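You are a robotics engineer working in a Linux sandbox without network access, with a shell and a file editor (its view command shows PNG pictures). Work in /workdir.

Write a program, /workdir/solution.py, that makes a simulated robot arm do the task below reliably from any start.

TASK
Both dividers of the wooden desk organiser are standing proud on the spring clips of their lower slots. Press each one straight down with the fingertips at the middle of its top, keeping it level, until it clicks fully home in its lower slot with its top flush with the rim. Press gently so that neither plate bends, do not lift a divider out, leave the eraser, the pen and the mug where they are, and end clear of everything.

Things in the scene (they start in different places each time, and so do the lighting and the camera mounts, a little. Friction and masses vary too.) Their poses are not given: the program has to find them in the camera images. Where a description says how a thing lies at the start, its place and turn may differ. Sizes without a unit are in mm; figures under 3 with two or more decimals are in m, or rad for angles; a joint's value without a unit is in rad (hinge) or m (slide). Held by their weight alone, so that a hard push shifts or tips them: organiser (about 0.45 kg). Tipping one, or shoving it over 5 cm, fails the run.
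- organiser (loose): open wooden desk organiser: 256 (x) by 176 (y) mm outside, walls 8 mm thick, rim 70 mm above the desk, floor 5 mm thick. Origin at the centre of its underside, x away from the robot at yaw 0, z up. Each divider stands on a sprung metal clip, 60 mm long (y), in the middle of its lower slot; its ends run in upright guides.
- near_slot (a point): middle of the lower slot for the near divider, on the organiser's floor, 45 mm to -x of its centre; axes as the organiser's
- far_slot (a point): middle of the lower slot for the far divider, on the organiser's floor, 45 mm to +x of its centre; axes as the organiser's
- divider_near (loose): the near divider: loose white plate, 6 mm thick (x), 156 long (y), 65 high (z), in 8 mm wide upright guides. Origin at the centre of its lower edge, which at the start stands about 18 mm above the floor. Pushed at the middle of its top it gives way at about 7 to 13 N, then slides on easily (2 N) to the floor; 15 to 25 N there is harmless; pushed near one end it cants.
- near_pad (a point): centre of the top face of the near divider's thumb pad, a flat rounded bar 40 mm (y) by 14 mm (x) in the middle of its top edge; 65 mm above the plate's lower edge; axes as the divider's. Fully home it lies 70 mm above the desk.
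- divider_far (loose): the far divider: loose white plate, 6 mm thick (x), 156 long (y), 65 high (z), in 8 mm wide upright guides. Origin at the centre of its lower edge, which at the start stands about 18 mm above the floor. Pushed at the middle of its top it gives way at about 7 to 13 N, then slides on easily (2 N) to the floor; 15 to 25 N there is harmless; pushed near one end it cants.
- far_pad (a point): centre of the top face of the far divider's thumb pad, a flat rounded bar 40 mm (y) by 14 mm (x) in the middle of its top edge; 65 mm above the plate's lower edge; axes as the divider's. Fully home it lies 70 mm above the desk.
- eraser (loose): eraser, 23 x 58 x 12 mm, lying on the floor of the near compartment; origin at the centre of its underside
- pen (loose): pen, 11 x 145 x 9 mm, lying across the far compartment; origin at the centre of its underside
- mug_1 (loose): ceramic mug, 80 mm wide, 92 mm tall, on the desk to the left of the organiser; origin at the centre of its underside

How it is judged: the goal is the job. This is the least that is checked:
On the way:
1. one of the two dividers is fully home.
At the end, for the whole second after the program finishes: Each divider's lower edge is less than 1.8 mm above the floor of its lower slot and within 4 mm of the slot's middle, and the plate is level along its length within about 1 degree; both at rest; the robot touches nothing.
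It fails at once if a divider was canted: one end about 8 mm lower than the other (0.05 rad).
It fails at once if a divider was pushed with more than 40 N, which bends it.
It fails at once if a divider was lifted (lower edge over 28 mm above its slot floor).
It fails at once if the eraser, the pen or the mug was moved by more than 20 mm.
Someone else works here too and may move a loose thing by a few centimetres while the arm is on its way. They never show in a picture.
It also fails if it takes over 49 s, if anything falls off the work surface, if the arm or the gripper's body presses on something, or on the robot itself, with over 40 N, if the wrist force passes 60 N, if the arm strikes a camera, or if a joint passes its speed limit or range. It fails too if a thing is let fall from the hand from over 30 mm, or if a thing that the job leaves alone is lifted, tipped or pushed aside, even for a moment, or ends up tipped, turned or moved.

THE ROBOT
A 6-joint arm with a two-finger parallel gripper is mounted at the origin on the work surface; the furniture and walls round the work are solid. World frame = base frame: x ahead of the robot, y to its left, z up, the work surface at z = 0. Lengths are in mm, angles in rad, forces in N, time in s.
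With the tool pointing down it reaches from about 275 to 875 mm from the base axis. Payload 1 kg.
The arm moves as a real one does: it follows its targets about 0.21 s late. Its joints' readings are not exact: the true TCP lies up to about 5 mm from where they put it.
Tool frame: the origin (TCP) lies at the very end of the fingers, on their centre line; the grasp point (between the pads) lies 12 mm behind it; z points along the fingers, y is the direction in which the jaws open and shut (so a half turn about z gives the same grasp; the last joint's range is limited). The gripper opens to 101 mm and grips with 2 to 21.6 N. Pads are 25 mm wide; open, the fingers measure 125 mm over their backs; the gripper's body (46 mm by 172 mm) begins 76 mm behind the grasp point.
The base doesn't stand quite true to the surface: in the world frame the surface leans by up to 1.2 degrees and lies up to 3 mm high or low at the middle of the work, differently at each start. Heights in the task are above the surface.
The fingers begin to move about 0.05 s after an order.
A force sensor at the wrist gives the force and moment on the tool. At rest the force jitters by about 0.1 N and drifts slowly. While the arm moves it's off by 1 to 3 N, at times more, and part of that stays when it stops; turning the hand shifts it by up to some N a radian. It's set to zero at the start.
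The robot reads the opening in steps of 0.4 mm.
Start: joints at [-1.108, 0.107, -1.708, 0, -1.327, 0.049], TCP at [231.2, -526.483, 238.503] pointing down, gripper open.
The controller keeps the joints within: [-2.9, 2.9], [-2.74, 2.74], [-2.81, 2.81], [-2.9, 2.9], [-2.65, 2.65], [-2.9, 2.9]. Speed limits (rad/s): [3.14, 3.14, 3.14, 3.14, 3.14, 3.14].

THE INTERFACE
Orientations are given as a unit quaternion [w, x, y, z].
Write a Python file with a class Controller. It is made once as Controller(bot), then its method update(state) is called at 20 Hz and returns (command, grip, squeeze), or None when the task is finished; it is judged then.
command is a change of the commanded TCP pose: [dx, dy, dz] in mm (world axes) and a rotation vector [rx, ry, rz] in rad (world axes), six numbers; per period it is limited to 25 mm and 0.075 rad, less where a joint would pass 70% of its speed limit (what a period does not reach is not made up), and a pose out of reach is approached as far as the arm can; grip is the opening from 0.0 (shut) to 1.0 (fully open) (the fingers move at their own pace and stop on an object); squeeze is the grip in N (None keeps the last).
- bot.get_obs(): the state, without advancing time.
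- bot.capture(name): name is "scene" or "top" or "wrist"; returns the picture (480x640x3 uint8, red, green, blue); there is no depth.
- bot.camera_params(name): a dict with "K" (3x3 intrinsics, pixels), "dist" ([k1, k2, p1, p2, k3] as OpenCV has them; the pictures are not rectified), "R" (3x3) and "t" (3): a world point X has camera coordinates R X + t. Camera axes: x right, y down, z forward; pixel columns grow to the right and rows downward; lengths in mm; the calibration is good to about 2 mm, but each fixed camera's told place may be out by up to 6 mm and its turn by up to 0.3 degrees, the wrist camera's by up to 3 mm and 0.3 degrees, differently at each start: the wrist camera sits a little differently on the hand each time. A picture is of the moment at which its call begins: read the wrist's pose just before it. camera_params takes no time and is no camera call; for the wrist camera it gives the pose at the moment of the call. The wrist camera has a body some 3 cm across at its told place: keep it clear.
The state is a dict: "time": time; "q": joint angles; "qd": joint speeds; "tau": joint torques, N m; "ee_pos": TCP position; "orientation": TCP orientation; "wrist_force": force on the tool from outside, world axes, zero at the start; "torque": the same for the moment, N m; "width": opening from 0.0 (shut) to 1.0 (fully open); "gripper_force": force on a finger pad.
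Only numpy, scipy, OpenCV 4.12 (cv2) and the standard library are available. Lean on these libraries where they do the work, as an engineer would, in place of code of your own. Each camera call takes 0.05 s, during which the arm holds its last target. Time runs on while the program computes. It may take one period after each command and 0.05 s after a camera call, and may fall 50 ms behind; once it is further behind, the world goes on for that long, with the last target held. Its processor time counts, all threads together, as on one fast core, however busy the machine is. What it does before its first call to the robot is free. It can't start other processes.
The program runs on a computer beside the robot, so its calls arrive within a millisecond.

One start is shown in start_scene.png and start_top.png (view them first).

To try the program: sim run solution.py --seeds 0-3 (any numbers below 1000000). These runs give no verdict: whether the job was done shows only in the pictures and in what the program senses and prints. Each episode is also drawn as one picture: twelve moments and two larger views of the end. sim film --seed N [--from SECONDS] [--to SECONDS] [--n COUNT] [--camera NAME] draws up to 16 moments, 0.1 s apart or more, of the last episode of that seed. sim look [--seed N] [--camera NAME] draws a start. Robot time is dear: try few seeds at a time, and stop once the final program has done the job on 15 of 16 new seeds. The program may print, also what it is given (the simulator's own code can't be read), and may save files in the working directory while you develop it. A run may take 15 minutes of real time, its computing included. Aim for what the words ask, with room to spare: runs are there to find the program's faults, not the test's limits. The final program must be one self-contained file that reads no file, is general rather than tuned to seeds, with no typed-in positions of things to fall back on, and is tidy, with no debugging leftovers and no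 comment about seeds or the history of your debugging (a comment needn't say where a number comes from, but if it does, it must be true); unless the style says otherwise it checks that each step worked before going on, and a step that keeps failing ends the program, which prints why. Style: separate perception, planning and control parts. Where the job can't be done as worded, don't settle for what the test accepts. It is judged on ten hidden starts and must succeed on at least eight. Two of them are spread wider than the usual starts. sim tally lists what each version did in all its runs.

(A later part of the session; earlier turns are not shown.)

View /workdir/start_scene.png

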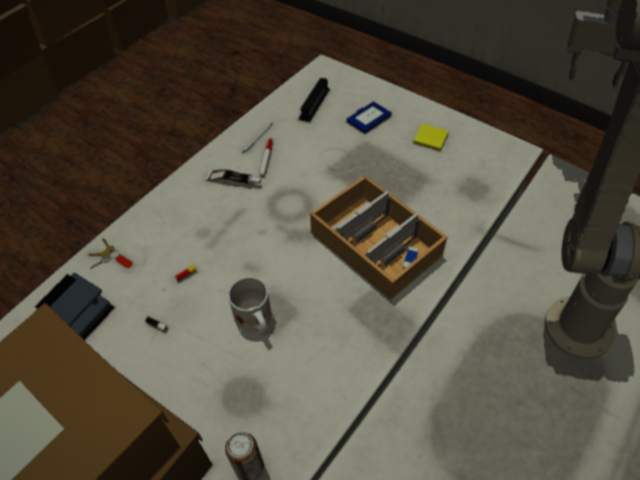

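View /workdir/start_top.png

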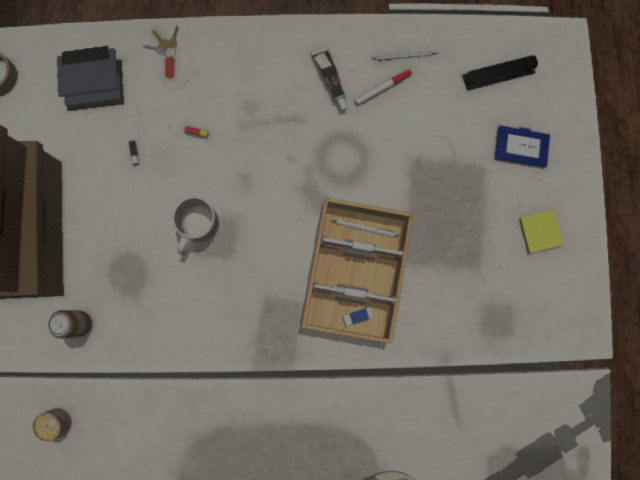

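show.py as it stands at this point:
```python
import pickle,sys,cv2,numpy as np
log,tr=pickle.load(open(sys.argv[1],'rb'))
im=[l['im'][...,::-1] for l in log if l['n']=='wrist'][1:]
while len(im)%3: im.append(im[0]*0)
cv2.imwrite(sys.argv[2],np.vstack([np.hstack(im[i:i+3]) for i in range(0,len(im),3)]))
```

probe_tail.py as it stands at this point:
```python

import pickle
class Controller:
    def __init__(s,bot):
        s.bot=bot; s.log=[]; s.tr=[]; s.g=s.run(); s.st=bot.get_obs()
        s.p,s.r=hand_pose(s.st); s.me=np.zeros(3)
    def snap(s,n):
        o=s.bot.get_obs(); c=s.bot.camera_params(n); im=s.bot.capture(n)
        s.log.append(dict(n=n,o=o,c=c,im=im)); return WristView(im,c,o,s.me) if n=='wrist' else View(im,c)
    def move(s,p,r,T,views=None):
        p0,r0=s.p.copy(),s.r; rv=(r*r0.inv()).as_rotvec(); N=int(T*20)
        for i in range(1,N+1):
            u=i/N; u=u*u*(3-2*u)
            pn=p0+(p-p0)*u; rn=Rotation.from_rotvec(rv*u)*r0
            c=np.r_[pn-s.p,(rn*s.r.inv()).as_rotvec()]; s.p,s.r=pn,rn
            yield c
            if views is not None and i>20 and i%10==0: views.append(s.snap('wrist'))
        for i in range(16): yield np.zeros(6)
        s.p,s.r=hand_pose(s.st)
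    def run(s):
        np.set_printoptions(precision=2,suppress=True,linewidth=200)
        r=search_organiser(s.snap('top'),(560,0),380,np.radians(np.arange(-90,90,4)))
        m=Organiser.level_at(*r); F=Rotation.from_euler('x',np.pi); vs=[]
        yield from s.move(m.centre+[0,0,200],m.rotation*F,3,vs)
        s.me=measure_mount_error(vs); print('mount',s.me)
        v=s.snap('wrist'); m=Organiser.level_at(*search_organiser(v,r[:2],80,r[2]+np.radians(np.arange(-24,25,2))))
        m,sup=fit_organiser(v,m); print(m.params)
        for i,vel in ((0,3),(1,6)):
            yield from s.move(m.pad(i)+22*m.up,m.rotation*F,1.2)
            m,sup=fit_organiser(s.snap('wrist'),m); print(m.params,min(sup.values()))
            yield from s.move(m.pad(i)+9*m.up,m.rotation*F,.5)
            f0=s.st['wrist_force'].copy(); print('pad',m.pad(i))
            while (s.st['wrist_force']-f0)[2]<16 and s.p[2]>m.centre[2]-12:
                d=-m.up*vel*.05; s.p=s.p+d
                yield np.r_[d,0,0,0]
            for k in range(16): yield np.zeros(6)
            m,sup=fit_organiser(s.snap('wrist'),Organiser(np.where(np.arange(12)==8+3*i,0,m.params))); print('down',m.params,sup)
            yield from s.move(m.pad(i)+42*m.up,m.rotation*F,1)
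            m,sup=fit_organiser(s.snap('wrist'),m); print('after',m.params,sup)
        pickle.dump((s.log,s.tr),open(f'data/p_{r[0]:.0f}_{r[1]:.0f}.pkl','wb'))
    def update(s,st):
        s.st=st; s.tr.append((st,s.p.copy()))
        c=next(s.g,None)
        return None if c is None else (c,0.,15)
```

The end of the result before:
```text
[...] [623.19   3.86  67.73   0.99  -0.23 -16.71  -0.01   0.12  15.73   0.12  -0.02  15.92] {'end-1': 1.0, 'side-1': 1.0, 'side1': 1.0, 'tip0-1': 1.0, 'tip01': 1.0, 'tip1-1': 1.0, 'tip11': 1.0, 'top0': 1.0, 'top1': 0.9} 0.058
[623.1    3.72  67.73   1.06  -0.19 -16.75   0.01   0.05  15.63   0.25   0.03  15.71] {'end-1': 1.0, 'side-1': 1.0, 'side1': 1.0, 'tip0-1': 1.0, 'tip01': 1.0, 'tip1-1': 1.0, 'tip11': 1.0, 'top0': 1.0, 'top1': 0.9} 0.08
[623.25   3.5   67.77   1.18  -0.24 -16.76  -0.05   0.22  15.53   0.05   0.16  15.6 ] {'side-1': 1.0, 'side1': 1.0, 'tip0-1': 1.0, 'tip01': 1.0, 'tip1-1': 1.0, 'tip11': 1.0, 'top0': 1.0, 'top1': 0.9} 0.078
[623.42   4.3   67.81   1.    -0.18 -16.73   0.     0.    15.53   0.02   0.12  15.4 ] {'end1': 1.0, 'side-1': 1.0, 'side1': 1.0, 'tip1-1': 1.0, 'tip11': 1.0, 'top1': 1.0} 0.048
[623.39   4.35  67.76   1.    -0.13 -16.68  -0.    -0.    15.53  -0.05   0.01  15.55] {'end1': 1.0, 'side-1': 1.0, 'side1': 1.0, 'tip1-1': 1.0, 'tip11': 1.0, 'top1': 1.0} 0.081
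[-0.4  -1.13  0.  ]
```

```bash
cd /workdir; sim run probe.py --seeds 3; cat > tr.py <<'E'
import pickle,sys,numpy as np
np.set_printoptions(precision=2,suppress=True,linewidth=200)
log,tr=pickle.load(open(sys.argv[1],'rb'))
for k,(st,p) in enumerate(tr):
    if st['ee_pos'][2]<97 and (k%2==0 or st['wrist_force'][2]>4): print(round(st['time'],2),st['ee_pos'],round(p[2],2),st['wrist_force'],st['torque'])
E
python3 tr.py data/p_*.pkl
```

```text
seed 3: stopped at 4.27 s: the program stopped with an error, or used up its computing time (4.27 s, 0.17 s of it while the program computed)
  peaks (forces smoothed over 0.04 s; joint_speed as a share of its limit): {'wrist_N': 1.24, 'joint_speed': 0.2}
  printed:
    Traceback (most recent call last):
      File "/workdir/probe.py", line 300, in update
        c=next(s.g,None)
      File "/workdir/probe.py", line 283, in run
        v=s.snap('wrist'); m=Organiser.level_at(*search_organiser(v,r[:2],80,r[2]+np.radians(np.arange(-24,25,2))))
      File "/workdir/probe.py", line 266, in snap
        s.log.append(dict(n=n,o=o,c=c,im=im)); return WristView(im,c,o,s.me) if n=='wrist' else View(im,c)
                                                      ~~~~~~~~~^^^^^^^^^^^^^
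      File "/workdir/probe.py", line 121, in __init__
        self.t = self.t - self.R @ self.hand.apply(mount_error)
                                   ~~~~~~~~~~~~~~~^^^^^^^^^^^^^
      File "scipy/spatial/transform/_rotation.pyx", line 2579, in scipy.spatial.transform._rotation.Rotation.apply
    IndexError: tuple index out of range
    mount None
seed 3 drawn, picture: /workdir/pics/film_3_3.png
1 run
Traceback (most recent call last):
  File "/workdir/tr.py", line 3, in <module>
    log,tr=pickle.load(open(sys.argv[1],'rb'))
                       ~~~~^^^^^^^^^^^^^^^^^^
FileNotFoundError: [Errno 2] No such file or directory: 'data/p_*.pkl'
```

```bash
cd /workdir; sed -i "s/s.me=measure_mount_error(vs); print('mount',s.me)/e=measure_mount_error(vs); print('mount',e); s.me=s.me if e is None else e/" probe_tail.py; cat part1.py probe_tail.py > probe.py; sim run probe.py --seeds 3; python3 tr.py data/p_*.pkl; python3 show.py data/p_*.pkl m.png
```

View /workdir/m.png

```text
seed 3: ran (33.76 s, 0.36 s of it while the program computed)
  peaks (forces smoothed over 0.04 s; joint_speed as a share of its limit): {'wrist_N': 18.48, 'joint_speed': 0.2}
  printed:
    mount None
    [574.57   2.76  68.86   0.01  -0.02   0.05   0.1    0.08  16.21  -0.03  -0.05  16.41]
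    [574.75   1.39  69.19   0.01  -0.02   0.05   0.04  -0.18  15.4   -0.04  -0.07  15.56] 0.9166666666666666
    pad [529.5   -1.32  83.49]
    down [575.27   1.06  69.44   0.01  -0.02   0.05   0.57   0.03  -2.49  -0.57  -0.02  15.27] {'side-1': np.float64(1.0), 'side1': np.float64(1.0), 'tip0-1': np.float64(1.0), 'tip01': np.float64(1.0), 'tip1-1': np.float64(1.0), 'tip11': np.float64(1.0), 'top0': np.float64(1.0), 'top1': np.float64(0.9166666666666666)}
    after [574.85   1.33  69.17   0.01  -0.02   0.05   0.14   0.    -2.17  -0.14  -0.02  15.55] {'side-1': np.float64(1.0), 'side1': np.float64(1.0), 'tip0-1': np.float64(1.0), 'tip01': np.float64(1.0), 'tip1-1': np.float64(1.0), 'tip11': np.float64(1.0), 'top0': np.float64(1.0), 'top1': np.float64(0.9166666666666666)}
    [574.56   1.84  69.16   0.01  -0.02   0.05   0.    -0.    -2.17   0.23  -0.11  15.38] 1.0
    pad [619.35   3.94  85.62]
    down [574.57   1.57  69.43   0.01  -0.02   0.05   0.     0.    -2.17   1.35   0.01  -2.54] {'end1': np.float64(1.0), 'side-1': np.float64(1.0), 'side1': np.float64(1.0), 'tip1-1': np.float64(1.0), 'tip11': np.float64(1.0), 'top1': np.float64(1.0)}
    after [574.56   1.78  69.16   0.01  -0.02   0.05  -0.     0.    -2.17   0.34  -0.03  -2.2 ] {'end1': np.float64(1.0), 'side-1': np.float64(1.0), 'side1': np.float64(1.0), 'tip1-1': np.float64(1.0), 'tip11': np.float64(1.0), 'top1': np.float64(1.0)}
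seed 3 drawn, picture: /workdir/pics/film_4_3.png
1 run
6.86 [528.89  -0.46  96.78] 92.49 [-0.36  0.46 -0.85] [ 0.03  0.02 -0.  ]
6.96 [528.76  -0.88  94.07] 92.49 [-0.25  0.35 -0.56] [ 0.01  0.02 -0.  ]
7.06 [528.94  -1.16  92.97] 92.49 [-0.13 -0.12 -0.33] [ 0.02  0.02 -0.  ]
7.16 [529.26  -1.28  92.78] 92.49 [-0.24 -0.21 -0.36] [ 0.01  0.02 -0.  ]
7.26 [529.29  -1.35  92.64] 92.49 [-0.16 -0.16 -0.42] [ 0.01  0.02 -0.01]
7.36 [529.26  -1.37  92.55] 92.49 [-0.3  -0.13 -0.48] [ 0.02  0.03 -0.  ]
7.46 [529.26  -1.4   92.5 ] 92.49 [-0.35 -0.14 -0.4 ] [ 0.02  0.02 -0.  ]
7.56 [529.22  -1.39  92.45] 92.49 [-0.22 -0.17 -0.42] [0.02 0.02 0.  ]
7.66 [529.21  -1.39  92.41] 92.49 [-0.24 -0.2  -0.39] [0.01 0.02 0.  ]
7.76 [529.2   -1.4   92.38] 92.11 [-0.26 -0.17 -0.32] [ 0.01  0.02 -0.  ]
7.86 [529.22  -1.41  92.27] 91.81 [-0.3  -0.24 -0.3 ] [0.02 0.03 0.  ]
7.96 [529.2   -1.4   92.01] 91.51 [-0.22 -0.17 -0.26] [0.01 0.02 0.  ]
8.06 [529.18  -1.41  91.72] 91.21 [-0.08 -0.16 -0.29] [ 0.01  0.02 -0.  ]
8.16 [529.19  -1.41  91.43] 90.91 [-0.28 -0.17 -0.43] [ 0.01  0.03 -0.  ]
8.26 [529.2   -1.41  91.14] 90.61 [-0.48  0.02 -0.33] [ 0.01  0.02 -0.  ]
8.36 [529.21  -1.4   90.84] 90.31 [-0.13 -0.18 -0.37] [0.02 0.02 0.  ]
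8.46 [529.22  -1.39  90.55] 90.01 [-0.22 -0.17 -0.33] [ 0.02  0.02 -0.  ]
8.56 [529.23  -1.39  90.26] 89.71 [-0.05 -0.09 -0.58] [ 0.02  0.03 -0.01]
8.66 [529.23  -1.39  89.95] 89.41 [-0.17  0.11 -0.52] [ 0.02  0.02 -0.  ]
8.76 [529.24  -1.38  89.65] 89.11 [-0.23  0.15 -0.53] [0.02 0.01 0.  ]
8.86 [529.25  -1.4   89.36] 88.81 [-0.18  0.04 -0.6 ] [ 0.02  0.02 -0.  ]
8.96 [529.27  -1.39  89.06] 88.51 [-0.01  0.11 -0.52] [0.02 0.02 0.  ]
9.06 [529.25  -1.4   88.74] 88.21 [-0.13  0.27 -0.58] [ 0.02  0.02 -0.  ]
9.16 [529.27  -1.41  88.45] 87.91 [-0.1   0.13 -0.43] [0.02 0.02 0.  ]
9.26 [529.28  -1.4   88.15] 87.62 [-0.33  0.16 -0.37] [ 0.02  0.02 -0.  ]
9.36 [529.29  -1.41  87.86] 87.32 [-0.4   0.13 -0.35] [ 0.02  0.03 -0.  ]
9.46 [529.29  -1.41  87.55] 87.02 [-0.4   0.05 -0.4 ] [ 0.02  0.03 -0.  ]
9.56 [529.3   -1.39  87.26] 86.72 [-0.23 -0.11 -0.16] [ 0.02  0.02 -0.  ]
9.66 [529.31  -1.4   86.95] 86.42 [-0.28  0.13 -0.32] [ 0.02  0.02 -0.  ]
9.76 [529.48  -1.39  86.83] 86.12 [-0.16  0.16  0.09] [0.02 0.02 0.  ]
9.86 [529.66  -1.41  86.83] 85.82 [-0.44  0.08  0.43] [ 0.02  0.04 -0.  ]
9.96 [529.93  -1.4   86.82] 85.52 [-0.41  0.05  1.02] [ 0.03  0.05 -0.  ]
10.06 [530.13  -1.39  86.78] 85.22 [-0.49  0.35  1.8 ] [ 0.04  0.06 -0.  ]
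10.16 [530.36  -1.4   86.76] 84.92 [-0.48  0.21  2.52] [ 0.04  0.08 -0.  ]
10.26 [530.59  -1.4   86.68] 84.62 [-0.46 -0.09  3.42] [ 0.03  0.08 -0.  ]
10.36 [530.56  -1.42  86.38] 84.32 [-0.72 -0.06  3.99] [ 0.04  0.09 -0.  ]
10.41 [530.6   -1.43  86.23] 84.17 [-0.69  0.07  4.14] [0.03 0.1  0.  ]
10.46 [530.57  -1.44  86.05] 84.02 [-1.04  0.03  4.66] [ 0.03  0.1  -0.  ]
10.51 [530.56  -1.43  85.89] 83.87 [-0.92  0.16  5.11] [0.03 0.1  0.  ]
10.56 [530.57  -1.44  85.74] 83.72 [-0.81  0.3   5.31] [ 0.03  0.11 -0.  ]
10.61 [530.62  -1.45  85.65] 83.57 [-0.8   0.07  5.4 ] [0.03 0.12 0.  ]
10.66 [530.73  -1.44  85.62] 83.42 [-0.83  0.14  5.52] [ 0.03  0.12 -0.  ]
10.71 [530.74  -1.45  85.57] 83.27 [-0.79  0.16  5.73] [0.03 0.13 0.  ]
10.76 [530.76  -1.45  85.5 ] 83.12 [-0.94  0.18  5.68] [0.04 0.14 0.  ]
10.81 [530.78  -1.44  85.44] 82.97 [-1.06  0.2   5.95] [ 0.04  0.16 -0.  ]
10.86 [530.79  -1.46  85.39] 82.82 [-1.    0.22  6.14] [0.03 0.17 0.  ]
10.91 [530.8   -1.46  85.3 ] 82.67 [-1.11  0.09  6.44] [0.04 0.18 0.  ]
10.96 [530.81  -1.46  85.22] 82.52 [-1.28  0.18  6.56] [0.03 0.2  0.  ]
11.01 [530.81  -1.47  85.16] 82.37 [-1.15  0.26  6.67] [ 0.03  0.21 -0.  ]
11.06 [530.83  -1.47  85.1 ] 82.22 [-1.43  0.24  6.97] [0.04 0.23 0.  ]
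11.11 [530.84  -1.46  85.03] 82.07 [-1.4   0.14  6.99] [0.04 0.24 0.  ]
11.16 [530.86  -1.48  84.97] 81.92 [-1.43  0.18  7.07] [0.04 0.25 0.  ]
11.21 [530.87  -1.48  84.91] 81.77 [-1.35  0.23  7.42] [ 0.04  0.26 -0.  ]
11.26 [531.11  -1.27  82.89] 81.62 [ 1.59  0.21 -0.3 ] [ 0.01 -0.14 -0.  ]
11.36 [525.02  -1.4   77.62] 81.32 [-1.48  0.25 -0.89] [ 0.02  0.13 -0.  ]
11.46 [527.67  -1.32  79.28] 81.02 [-0.33  0.01 -0.3 ] [ 0.01 -0.02 -0.  ]
11.56 [527.5   -1.26  78.87] 80.72 [-0.32  0.34 -0.76] [ 0.02  0.01 -0.  ]
11.66 [527.84  -1.34  79.18] 80.42 [ 0.01 -0.11 -0.52] [ 0.02  0.02 -0.  ]
11.76 [528.94  -1.4   79.98] 80.12 [-0.3  -0.02 -0.62] [ 0.01  0.02 -0.01]
11.86 [528.86  -1.35  79.76] 79.82 [-0.38  0.01 -0.93] [0.01 0.03 0.  ]
11.96 [529.36  -1.37  79.98] 79.52 [-0.1   0.34 -0.85] [ 0.02  0.02 -0.  ]
12.06 [529.49  -1.37  79.96] 79.22 [-0.27  0.08 -0.66] [ 0.01  0.02 -0.  ]
12.16 [529.65  -1.29  79.84] 78.92 [-0.18  0.07 -0.74] [ 0.01  0.02 -0.  ]
12.26 [529.67  -1.27  79.52] 78.62 [-0.19  0.15 -0.4 ] [0.01 0.02 0.  ]
12.36 [529.72  -1.25  79.16] 78.32 [-0.05  0.07 -0.66] [ 0.02  0.02 -0.01]
12.46 [529.84  -1.26  78.89] 78.02 [-0.19 -0.05 -0.66] [ 0.02  0.03 -0.01]
12.56 [529.88  -1.25  78.57] 77.72 [-0.11  0.11 -0.56] [ 0.02  0.03 -0.  ]
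12.66 [530.    -1.24  78.35] 77.42 [-0.19  0.1  -0.62] [ 0.02  0.03 -0.01]
12.76 [530.07  -1.24  78.08] 77.12 [-0.3   0.04 -0.66] [0.02 0.03 0.  ]
12.86 [530.16  -1.24  77.85] 76.82 [-0.32  0.14 -0.62] [0.02 0.02 0.  ]
12.96 [529.93  -1.25  77.37] 76.52 [ 0.    0.15 -0.59] [ 0.02  0.03 -0.01]
13.06 [529.71  -1.25  76.89] 76.22 [-0.26  0.08 -0.64] [ 0.02  0.02 -0.  ]
13.16 [529.69  -1.26  76.57] 75.92 [-0.28  0.17 -0.6 ] [0.01 0.03 0.  ]
13.26 [529.78  -1.26  76.35] 75.62 [-0.4  -0.06 -0.62] [0.01 0.02 0.  ]
13.36 [529.67  -1.27  75.95] 75.32 [-0.21  0.1  -0.32] [ 0.01  0.02 -0.01]
13.46 [529.62  -1.27  75.6 ] 75.02 [-0.02  0.14 -0.45] [0.01 0.02 0.  ]
13.56 [529.61  -1.27  75.28] 74.72 [-0.25  0.14 -0.79] [ 0.02  0.03 -0.  ]
13.66 [529.61  -1.28  74.97] 74.42 [-0.06  0.23 -0.42] [ 0.01  0.01 -0.  ]
13.76 [529.62  -1.27  74.67] 74.12 [-0.27  0.05 -0.29] [ 0.01  0.02 -0.01]
13.86 [529.62  -1.27  74.37] 73.82 [-0.19 -0.01 -0.4 ] [ 0.01  0.02 -0.01]
13.96 [529.62  -1.28  74.07] 73.52 [-0.23  0.24 -0.25] [ 0.02  0.01 -0.01]
14.06 [529.62  -1.25  73.76] 73.22 [-0.53  0.27 -0.17] [ 0.01  0.02 -0.  ]
14.16 [529.64  -1.22  73.47] 72.92 [-0.34  0.34 -0.23] [ 0.02  0.02 -0.  ]
14.26 [529.63  -1.23  73.16] 72.62 [-0.24  0.31 -0.4 ] [0.02 0.02 0.  ]
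14.36 [529.55  -1.22  72.77] 72.32 [-0.16  0.22 -0.47] [ 0.01  0.02 -0.  ]
14.46 [529.53  -1.21  72.44] 72.02 [-0.11  0.23 -0.47] [ 0.02  0.02 -0.  ]
14.56 [529.63  -1.22  72.22] 71.72 [-0.19  0.13 -0.59] [ 0.02  0.01 -0.  ]
14.66 [529.65  -1.21  71.94] 71.42 [-0.39  0.11 -0.57] [ 0.02  0.02 -0.  ]
14.76 [529.65  -1.19  71.64] 71.12 [-0.41  0.4  -0.52] [0.02 0.02 0.  ]
14.86 [529.67  -1.2   71.36] 70.82 [-0.37 -0.06 -0.46] [ 0.02  0.02 -0.  ]
14.96 [529.68  -1.19  71.06] 70.52 [-0.35  0.34 -0.55] [0.02 0.03 0.01]
15.06 [529.7   -1.19  70.76] 70.22 [-0.52 -0.06 -0.53] [0.01 0.02 0.  ]
15.16 [529.7   -1.18  70.46] 69.92 [-0.27  0.05 -0.26] [ 0.02  0.03 -0.  ]
15.26 [529.71  -1.19  70.16] 69.62 [-0.45  0.06 -0.45] [0.02 0.02 0.01]
15.36 [529.72  -1.19  69.86] 69.32 [-0.29  0.11 -0.32] [0.02 0.02 0.01]
15.46 [529.71  -1.18  69.56] 69.02 [-0.27 -0.03 -0.48] [0.02 0.01 0.01]
15.56 [529.73  -1.18  69.27] 68.72 [-0.09 -0.06 -0.48] [0.02 0.02 0.  ]
15.66 [529.78  -1.18  69.01] 68.42 [0.01 0.05 0.15] [0.02 0.02 0.  ]
15.76 [530.09  -1.18  68.99] 68.12 [ 0.15  0.02 -0.12] [ 0.02  0.01 -0.  ]
15.86 [530.33  -1.16  68.96] 67.82 [-0.04  0.09  0.6 ] [ 0.03  0.   -0.01]
15.96 [530.51  -1.16  68.96] 67.52 [-0.06  0.08  1.54] [0.05 0.03 0.  ]
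16.06 [530.62  -1.14  68.94] 67.22 [-0.45  0.05  2.23] [ 0.05  0.08 -0.  ]
16.16 [530.8   -1.13  68.95] 66.92 [-0.56  0.2   3.3 ] [0.05 0.12 0.  ]
16.21 [530.92  -1.13  68.95] 66.77 [-0.53  0.06  4.08] [0.06 0.13 0.  ]
16.26 [531.03  -1.12  68.94] 66.62 [-0.72  0.17  4.94] [ 0.07  0.15 -0.  ]
16.31 [531.17  -1.12  68.95] 66.47 [-0.83  0.18  5.47] [0.07 0.18 0.  ]
16.36 [531.28  -1.11  68.96] 66.32 [-0.99  0.07  5.86] [ 0.08  0.18 -0.01]
16.41 [531.34  -1.11  68.96] 66.17 [-1.25  0.12  6.27] [ 0.08  0.21 -0.  ]
16.46 [531.33  -1.1   68.93] 66.02 [-1.22  0.22  6.57] [ 0.07  0.22 -0.  ]
16.51 [531.36  -1.11  68.95] 65.87 [-1.34  0.15  6.76] [ 0.08  0.26 -0.01]
16.56 [531.37  -1.1   68.95] 65.72 [-1.56  0.22  7.12] [ 0.09  0.29 -0.  ]
16.61 [531.35  -1.11  68.93] 65.57 [-1.6   0.31  7.45] [0.09 0.31 0.  ]
16.66 [531.38  -1.1   68.94] 65.42 [-1.8   0.24  7.76] [ 0.09  0.32 -0.  ]
16.71 [531.37  -1.1   68.93] 65.27 [-1.93  0.18  8.09] [ 0.09  0.36 -0.  ]
16.76 [531.39  -1.1   68.94] 65.12 [-1.99  0.24  8.34] [0.09 0.38 0.  ]
16.81 [531.38  -1.11  68.93] 64.97 [-2.24  0.25  8.58] [ 0.09  0.41 -0.  ]
16.86 [531.38  -1.1   68.92] 64.82 [-2.39  0.27  8.89] [ 0.1   0.44 -0.  ]
16.91 [531.38  -1.11  68.92] 64.67 [-2.42  0.37  9.21] [ 0.09  0.47 -0.01]
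16.96 [531.39  -1.1   68.92] 64.52 [-2.63  0.3   9.62] [ 0.09  0.49 -0.  ]
17.01 [531.4   -1.09  68.93] 64.37 [-2.8   0.31  9.96] [ 0.09  0.52 -0.  ]
17.06 [531.41  -1.1   68.92] 64.22 [-2.88  0.33 10.17] [0.11 0.55 0.  ]
17.11 [531.4   -1.1   68.91] 64.07 [-2.93  0.37 10.48] [0.1  0.58 0.  ]
17.16 [531.39  -1.1   68.9 ] 63.92 [-3.12  0.37 10.77] [0.11 0.59 0.  ]
17.21 [531.4   -1.1   68.89] 63.77 [-3.21  0.3  11.09] [ 0.11  0.62 -0.  ]
17.26 [531.41  -1.1   68.9 ] 63.62 [-3.42  0.35 11.36] [ 0.11  0.65 -0.01]
17.31 [531.41  -1.1   68.89] 63.47 [-3.47  0.44 11.7 ] [0.12 0.68 0.  ]
17.36 [531.41  -1.1   68.9 ] 63.32 [-3.71  0.39 12.02] [0.11 0.7  0.  ]
17.41 [531.42  -1.1   68.89] 63.17 [-3.84  0.4  12.36] [0.12 0.73 0.  ]
17.46 [531.43  -1.1   68.9 ] 63.02 [-3.99  0.42 12.62] [ 0.11  0.75 -0.  ]
17.51 [531.42  -1.09  68.89] 62.87 [-4.12  0.4  12.9 ] [0.11 0.78 0.  ]
17.56 [531.42  -1.11  68.87] 62.72 [-4.35  0.48 13.22] [0.12 0.81 0.  ]
17.61 [531.43  -1.1   68.89] 62.57 [-4.4   0.45 13.57] [ 0.12  0.84 -0.  ]
17.66 [531.43  -1.1   68.88] 62.42 [-4.56  0.38 13.89] [0.12 0.86 0.  ]
17.71 [531.42  -1.09  68.86] 62.27 [-4.63  0.53 14.16] [0.13 0.89 0.  ]
17.76 [531.44  -1.1   68.89] 62.12 [-4.68  0.55 14.49] [0.13 0.91 0.  ]
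17.81 [531.44  -1.11  68.87] 61.97 [-4.97  0.6  14.76] [0.13 0.94 0.  ]
17.86 [531.44  -1.09  68.87] 61.82 [-5.07  0.52 15.16] [ 0.14  0.98 -0.  ]
17.91 [531.43  -1.1   68.86] 61.67 [-5.31  0.56 15.32] [0.14 0.98 0.01]
17.96 [531.44  -1.1   68.86] 61.52 [-5.35  0.53 15.8 ] [ 0.14  1.02 -0.  ]
18.01 [531.43  -1.1   68.85] 61.52 [-5.46  0.57 16.03] [ 0.15  1.05 -0.01]
18.06 [531.44  -1.1   68.86] 61.52 [-5.66  0.56 16.27] [ 0.14  1.07 -0.01]
18.11 [531.45  -1.1   68.85] 61.52 [-5.78  0.47 16.48] [ 0.14  1.09 -0.  ]
18.16 [531.45  -1.1   68.85] 61.52 [-5.76  0.5  16.69] [ 0.14  1.1  -0.  ]
18.21 [531.45  -1.1   68.85] 61.52 [-5.73  0.61 16.72] [ 0.14  1.09 -0.01]
18.26 [531.45  -1.1   68.85] 61.52 [-5.79  0.58 16.72] [ 0.14  1.11 -0.  ]
18.31 [531.45  -1.12  68.85] 61.52 [-5.74  0.51 16.75] [ 0.13  1.11 -0.  ]
18.36 [531.43  -1.1   68.84] 61.52 [-5.78  0.67 16.77] [0.13 1.11 0.  ]
18.41 [531.46  -1.1   68.86] 61.52 [-5.81  0.49 16.82] [0.14 1.11 0.  ]
18.46 [531.45  -1.09  68.86] 61.52 [-5.79  0.6  16.75] [ 0.13  1.12 -0.01]
18.51 [531.46  -1.1   68.86] 61.52 [-5.8   0.53 16.77] [0.14 1.11 0.01]
18.56 [531.45  -1.09  68.86] 61.52 [-5.81  0.58 16.74] [0.14 1.11 0.  ]
18.61 [531.45  -1.09  68.86] 61.52 [-5.84  0.52 16.8 ] [0.15 1.11 0.01]
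18.66 [531.44  -1.09  68.86] 61.52 [-5.79  0.54 16.76] [0.14 1.11 0.  ]
18.71 [531.45  -1.1   68.85] 61.52 [-5.81  0.55 16.76] [ 0.14  1.11 -0.  ]
18.76 [531.46  -1.1   68.86] 61.52 [-5.74  0.63 16.74] [0.14 1.12 0.  ]
18.86 [531.45  -1.1   68.86] 61.86 [-5.74  0.6  16.72] [ 0.14  1.11 -0.  ]
18.91 [531.44  -1.1   68.85] 62.82 [-5.73  0.55 16.82] [ 0.13  1.11 -0.  ]
18.96 [531.46  -1.1   68.85] 64.34 [-5.82  0.57 16.8 ] [0.14 1.11 0.  ]
19.01 [531.45  -1.11  68.87] 66.34 [-5.51  0.53 16.35] [0.14 1.07 0.  ]
19.06 [531.44  -1.1   68.87] 68.76 [-4.66  0.4  14.81] [0.12 0.91 0.  ]
19.11 [531.41  -1.1   68.89] 71.53 [-3.6   0.39 12.06] [ 0.1  0.7 -0. ]
19.16 [531.38  -1.1   68.92] 74.58 [-1.97  0.2   8.36] [ 0.07  0.4  -0.  ]
19.21 [531.2   -1.11  68.98] 77.83 [ 0.07 -0.09  4.22] [0.   0.1  0.01]
19.31 [527.45  -0.91  69.38] 84.69 [ 0.1  -0.28 -1.1 ] [ 0.02  0.04 -0.01]
19.41 [525.92  -0.87  74.02] 91.54 [-0.29 -0.68 -1.1 ] [0.01 0.04 0.  ]
19.51 [528.77  -1.01  83.25] 97.84 [ 0.82 -0.65 -1.06] [ 0.02  0.01 -0.  ]
19.61 [529.44  -1.29  90.74] 103.03 [ 0.01  0.25 -0.18] [ 0.01  0.02 -0.  ]
19.71 [529.57  -1.42  96.94] 106.55 [ 0.08 -0.01 -0.4 ] [ 0.01  0.02 -0.  ]
23.36 [619.02   3.62  96.38] 94.62 [ 0.31 -0.34 -0.35] [ 0.02  0.02 -0.01]
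23.46 [619.13   3.7   95.29] 94.62 [ 0.05  0.08 -0.6 ] [0.01 0.02 0.  ]
23.56 [619.41   3.75  95.14] 94.62 [ 0.02  0.19 -0.49] [ 0.02  0.01 -0.  ]
23.66 [619.37   3.78  94.94] 94.62 [ 0.11  0.03 -0.44] [ 0.01  0.02 -0.  ]
23.76 [619.31   3.79  94.82] 94.62 [ 0.04  0.16 -0.53] [ 0.01  0.01 -0.  ]
23.86 [619.29   3.8   94.75] 94.62 [ 0.01  0.25 -0.54] [0.02 0.02 0.  ]
23.96 [619.26   3.79  94.69] 94.62 [-0.09  0.12 -0.39] [0.02 0.02 0.  ]
24.06 [619.23   3.81  94.64] 94.62 [-0.06  0.18 -0.47] [ 0.02  0.01 -0.01]
24.16 [619.24   3.8   94.62] 94.04 [-0.06  0.03 -0.48] [ 0.02  0.02 -0.  ]
24.26 [619.31   3.81  94.42] 93.44 [-0.1   0.26 -0.37] [0.01 0.02 0.01]
24.36 [619.23   3.81  93.89] 92.84 [-0.11  0.12 -0.46] [ 0.02  0.02 -0.  ]
24.46 [619.21   3.8   93.3 ] 92.24 [-0.2   0.21 -0.22] [ 0.02  0.02 -0.  ]
24.56 [619.23   3.79  92.72] 91.64 [-0.08  0.26 -0.24] [0.01 0.02 0.01]
24.66 [619.25   3.8   92.15] 91.04 [-0.07  0.12 -0.19] [ 0.02  0.02 -0.01]
24.76 [619.27   3.81  91.56] 90.44 [-0.15 -0.12 -0.26] [ 0.02  0.02 -0.  ]
24.86 [619.29   3.85  90.96] 89.84 [-0.03  0.28 -0.55] [0.02 0.03 0.  ]
24.96 [619.31   3.87  90.38] 89.24 [-0.27  0.16 -0.2 ] [0.02 0.02 0.  ]
25.06 [619.32   3.88  89.77] 88.64 [-0.1   0.66 -0.34] [ 0.01  0.02 -0.  ]
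25.16 [619.34   3.89  89.18] 88.04 [-0.13  0.38 -0.52] [0.02 0.01 0.  ]
25.26 [619.68   3.87  89.  ] 87.44 [0.09 0.1  0.06] [0.01 0.02 0.01]
25.36 [619.99   3.85  88.97] 86.84 [-0.14  0.2   1.18] [ 0.02  0.05 -0.  ]
25.46 [620.41   3.88  88.95] 86.25 [-0.46  0.38  2.2 ] [ 0.03  0.07 -0.  ]
25.56 [620.86   3.89  88.9 ] 85.65 [-0.31  0.38  3.19] [ 0.04  0.09 -0.  ]
25.66 [620.85   3.85  88.51] 85.05 [-0.6   0.26  4.41] [0.03 0.13 0.  ]
25.71 [620.84   3.83  88.23] 84.75 [-0.94  0.02  4.87] [ 0.03  0.16 -0.  ]
25.76 [620.86   3.84  88.02] 84.45 [-1.06  0.36  5.63] [0.03 0.18 0.  ]
25.81 [620.87   3.81  87.82] 84.15 [-0.93  0.31  5.94] [0.03 0.2  0.01]
25.86 [620.89   3.81  87.7 ] 83.85 [-1.01  0.04  6.21] [0.02 0.22 0.01]
25.91 [620.91   3.8   87.59] 83.55 [-1.19  0.06  6.61] [ 0.03  0.25 -0.  ]
25.96 [620.94   3.79  87.47] 83.25 [-1.42 -0.01  6.48] [ 0.03  0.27 -0.  ]
26.01 [620.96   3.79  87.35] 82.95 [-1.47  0.28  6.74] [ 0.04  0.3  -0.  ]
26.06 [620.98   3.78  87.24] 82.65 [-1.61  0.14  6.99] [ 0.03  0.32 -0.  ]
26.11 [621.01   3.78  87.14] 82.35 [-1.85  0.37  7.41] [0.03 0.35 0.01]
26.16 [621.85   3.96  85.82] 82.05 [1.65 0.3  1.31] [ 0.03 -0.08 -0.  ]
26.26 [616.28   3.99  78.73] 81.45 [-0.5   0.2  -0.41] [ 0.01  0.07 -0.  ]
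26.36 [617.48   3.99  79.06] 80.85 [ 0.73  0.06 -0.69] [ 0.02 -0.01 -0.  ]
26.46 [618.1    4.09  79.41] 80.25 [ 0.44  0.19 -0.32] [ 0.01 -0.   -0.  ]
26.56 [617.58   4.05  78.78] 79.65 [-0.67  0.07 -0.54] [0.01 0.04 0.  ]
26.66 [619.05   4.03  79.74] 79.05 [ 0.09  0.32 -0.29] [0.02 0.01 0.  ]
26.76 [619.28   4.02  79.39] 78.45 [ 0.14  0.05 -0.64] [0.01 0.02 0.  ]
26.86 [619.34   4.03  78.79] 77.85 [-0.12 -0.11 -0.52] [ 0.01  0.02 -0.  ]
26.96 [619.62   4.01  78.47] 77.25 [ 0.08 -0.07 -0.44] [0.01 0.02 0.  ]
27.06 [619.71   4.    77.91] 76.65 [ 0.05 -0.1  -0.25] [ 0.01  0.02 -0.  ]
27.16 [620.17   4.01  77.72] 76.05 [-0.05 -0.16 -0.07] [0.   0.01 0.  ]
27.26 [620.18   4.01  77.12] 75.45 [-0.28  0.07 -0.52] [ 0.01  0.01 -0.  ]
27.36 [620.35   4.04  76.61] 74.85 [-0.18 -0.13 -0.24] [ 0.    0.02 -0.  ]
27.46 [620.53   4.06  76.14] 74.25 [-0.04 -0.11 -0.46] [-0.    0.01  0.  ]
27.56 [620.17   4.05  75.21] 73.65 [-0.17  0.01 -0.99] [ 0.    0.02 -0.  ]
27.66 [619.57   4.09  74.  ] 73.05 [-0.18 -0.36 -0.56] [0.01 0.02 0.01]
27.76 [619.56   4.06  73.38] 72.45 [-0.13 -0.35 -0.54] [0.01 0.02 0.  ]
27.86 [619.74   4.07  72.98] 71.85 [-0.1  -0.29 -0.5 ] [ 0.01  0.01 -0.01]
27.96 [619.72   4.06  72.37] 71.25 [-0.07 -0.37 -0.45] [ 0.01  0.01 -0.01]
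28.06 [619.7    4.07  71.73] 70.65 [-0.12 -0.17 -0.45] [ 0.01  0.02 -0.01]
28.16 [619.77   4.06  71.2 ] 70.05 [-0.04 -0.18 -0.09] [ 0.02  0.01 -0.  ]
28.26 [620.26   4.08  71.17] 69.45 [-0.25 -0.26  0.04] [0.03 0.02 0.01]
28.36 [620.7    4.1   71.14] 68.85 [-0.22 -0.03  0.98] [0.01 0.02 0.  ]
28.46 [620.9    4.12  71.12] 68.25 [-0.36  0.21  2.37] [ 0.03  0.08 -0.  ]
28.56 [621.21   4.13  71.12] 67.65 [-0.65  0.19  3.96] [0.04 0.13 0.  ]
28.61 [621.39   4.15  71.12] 67.35 [-0.69  0.14  4.65] [ 0.05  0.16 -0.  ]
28.66 [621.61   4.16  71.12] 67.05 [-0.91  0.14  5.56] [0.06 0.19 0.  ]
28.71 [621.67   4.17  71.13] 66.75 [-1.12  0.42  6.34] [ 0.06  0.24 -0.  ]
28.76 [621.67   4.16  71.11] 66.45 [-1.35  0.37  6.94] [ 0.07  0.28 -0.  ]
28.81 [621.67   4.16  71.11] 66.15 [-1.66  0.31  7.41] [ 0.07  0.33 -0.  ]
28.86 [621.69   4.16  71.1 ] 65.85 [-1.84  0.31  7.87] [0.08 0.37 0.  ]
28.91 [621.68   4.16  71.09] 65.55 [-2.02  0.43  8.31] [ 0.08  0.42 -0.  ]
28.96 [621.7    4.16  71.1 ] 65.25 [-2.24  0.38  8.8 ] [0.08 0.46 0.  ]
29.01 [621.71   4.15  71.09] 64.95 [-2.46  0.39  9.27] [0.08 0.5  0.01]
29.06 [621.7    4.16  71.08] 64.65 [-2.73  0.43  9.66] [0.09 0.55 0.  ]
29.11 [621.71   4.16  71.07] 64.35 [-2.85  0.47 10.33] [0.09 0.6  0.01]
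29.16 [621.73   4.16  71.08] 64.05 [-3.18  0.44 10.63] [0.09 0.65 0.  ]
29.21 [621.72   4.16  71.07] 63.75 [-3.57  0.47 11.15] [0.1  0.69 0.  ]
29.26 [621.72   4.16  71.06] 63.45 [-3.64  0.45 11.72] [ 0.09  0.73 -0.01]
29.31 [621.73   4.17  71.05] 63.15 [-3.92  0.47 12.25] [0.09 0.79 0.  ]
29.36 [621.74   4.16  71.06] 62.85 [-4.18  0.4  12.7 ] [0.1  0.82 0.  ]
29.41 [621.74   4.17  71.04] 62.55 [-4.34  0.43 13.24] [ 0.1   0.87 -0.  ]
29.46 [621.74   4.17  71.04] 62.25 [-4.67  0.55 13.69] [0.1  0.91 0.01]
29.51 [621.74   4.17  71.03] 61.95 [-4.86  0.49 14.13] [0.11 0.96 0.  ]
29.56 [621.74   4.17  71.02] 61.65 [-5.    0.5  14.52] [0.11 1.   0.  ]
29.61 [621.75   4.18  71.02] 61.35 [-5.27  0.56 15.04] [0.11 1.04 0.  ]
29.66 [621.76   4.17  71.03] 61.05 [-5.51  0.53 15.54] [0.11 1.09 0.01]
29.71 [621.76   4.16  71.01] 61.05 [-5.67  0.51 16.07] [0.11 1.13 0.  ]
29.76 [621.77   4.17  71.02] 61.05 [-5.9   0.57 16.48] [0.11 1.17 0.01]
29.81 [621.77   4.17  71.02] 61.05 [-6.09  0.5  16.74] [0.11 1.2  0.  ]
29.86 [621.76   4.16  71.  ] 61.05 [-6.18  0.54 16.96] [0.11 1.22 0.01]
29.91 [621.78   4.17  71.02] 61.05 [-6.15  0.58 17.1 ] [0.12 1.23 0.01]
29.96 [621.77   4.16  71.01] 61.05 [-6.31  0.54 17.11] [0.11 1.24 0.01]
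30.01 [621.78   4.17  71.02] 61.05 [-6.3   0.51 17.13] [0.11 1.24 0.01]
30.06 [621.77   4.17  71.  ] 61.05 [-6.37  0.62 17.17] [ 0.11  1.25 -0.  ]
30.11 [621.76   4.16  71.01] 61.05 [-6.26  0.56 17.21] [0.11 1.25 0.01]
30.16 [621.77   4.19  71.01] 61.05 [-6.4   0.51 17.19] [0.11 1.26 0.01]
30.21 [621.78   4.18  71.01] 61.05 [-6.36  0.51 17.2 ] [0.12 1.25 0.01]
30.26 [621.78   4.17  71.01] 61.05 [-6.39  0.54 17.22] [0.12 1.25 0.01]
30.31 [621.78   4.18  71.01] 61.05 [-6.38  0.53 17.19] [0.11 1.26 0.01]
30.36 [621.78   4.16  71.02] 61.05 [-6.35  0.51 17.19] [0.11 1.26 0.  ]
30.41 [621.76   4.16  71.  ] 61.05 [-6.4   0.55 17.13] [0.12 1.25 0.  ]
30.46 [621.77   4.17  71.01] 61.05 [-6.33  0.52 17.21] [0.12 1.25 0.  ]
30.56 [621.79   4.17  71.03] 61.41 [-6.33  0.49 17.19] [0.11 1.25 0.01]
30.61 [621.77   4.17  71.02] 62.42 [-6.33  0.51 17.22] [0.12 1.25 0.  ]
30.66 [621.78   4.18  71.01] 64.03 [-6.39  0.5  17.26] [0.11 1.25 0.  ]
30.71 [621.76   4.17  71.01] 66.14 [-6.08  0.5  16.94] [0.11 1.21 0.  ]
30.76 [621.76   4.18  71.02] 68.7 [-5.42  0.44 15.62] [0.1  1.07 0.01]
30.81 [621.75   4.16  71.04] 71.62 [-4.48  0.6  13.41] [0.08 0.88 0.  ]
30.86 [621.71   4.17  71.07] 74.84 [-2.96  0.43 10.57] [0.06 0.61 0.  ]
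30.91 [621.68   4.16  71.12] 78.28 [-1.39  0.07  7.04] [0.03 0.28 0.01]
31.01 [619.51   4.05  71.24] 85.52 [0.75 0.16 0.12] [-0.03 -0.07 -0.  ]
31.11 [615.49   4.42  73.57] 92.76 [-0.14  0.1  -1.34] [ 0.02  0.07 -0.  ]
31.21 [617.89   4.23  82.74] 99.41 [-0.3   0.71 -0.1 ] [0.01 0.01 0.  ]
31.31 [619.73   4.47  92.05] 104.89 [ 0.12  0.3  -0.37] [0.02 0.01 0.  ]
```

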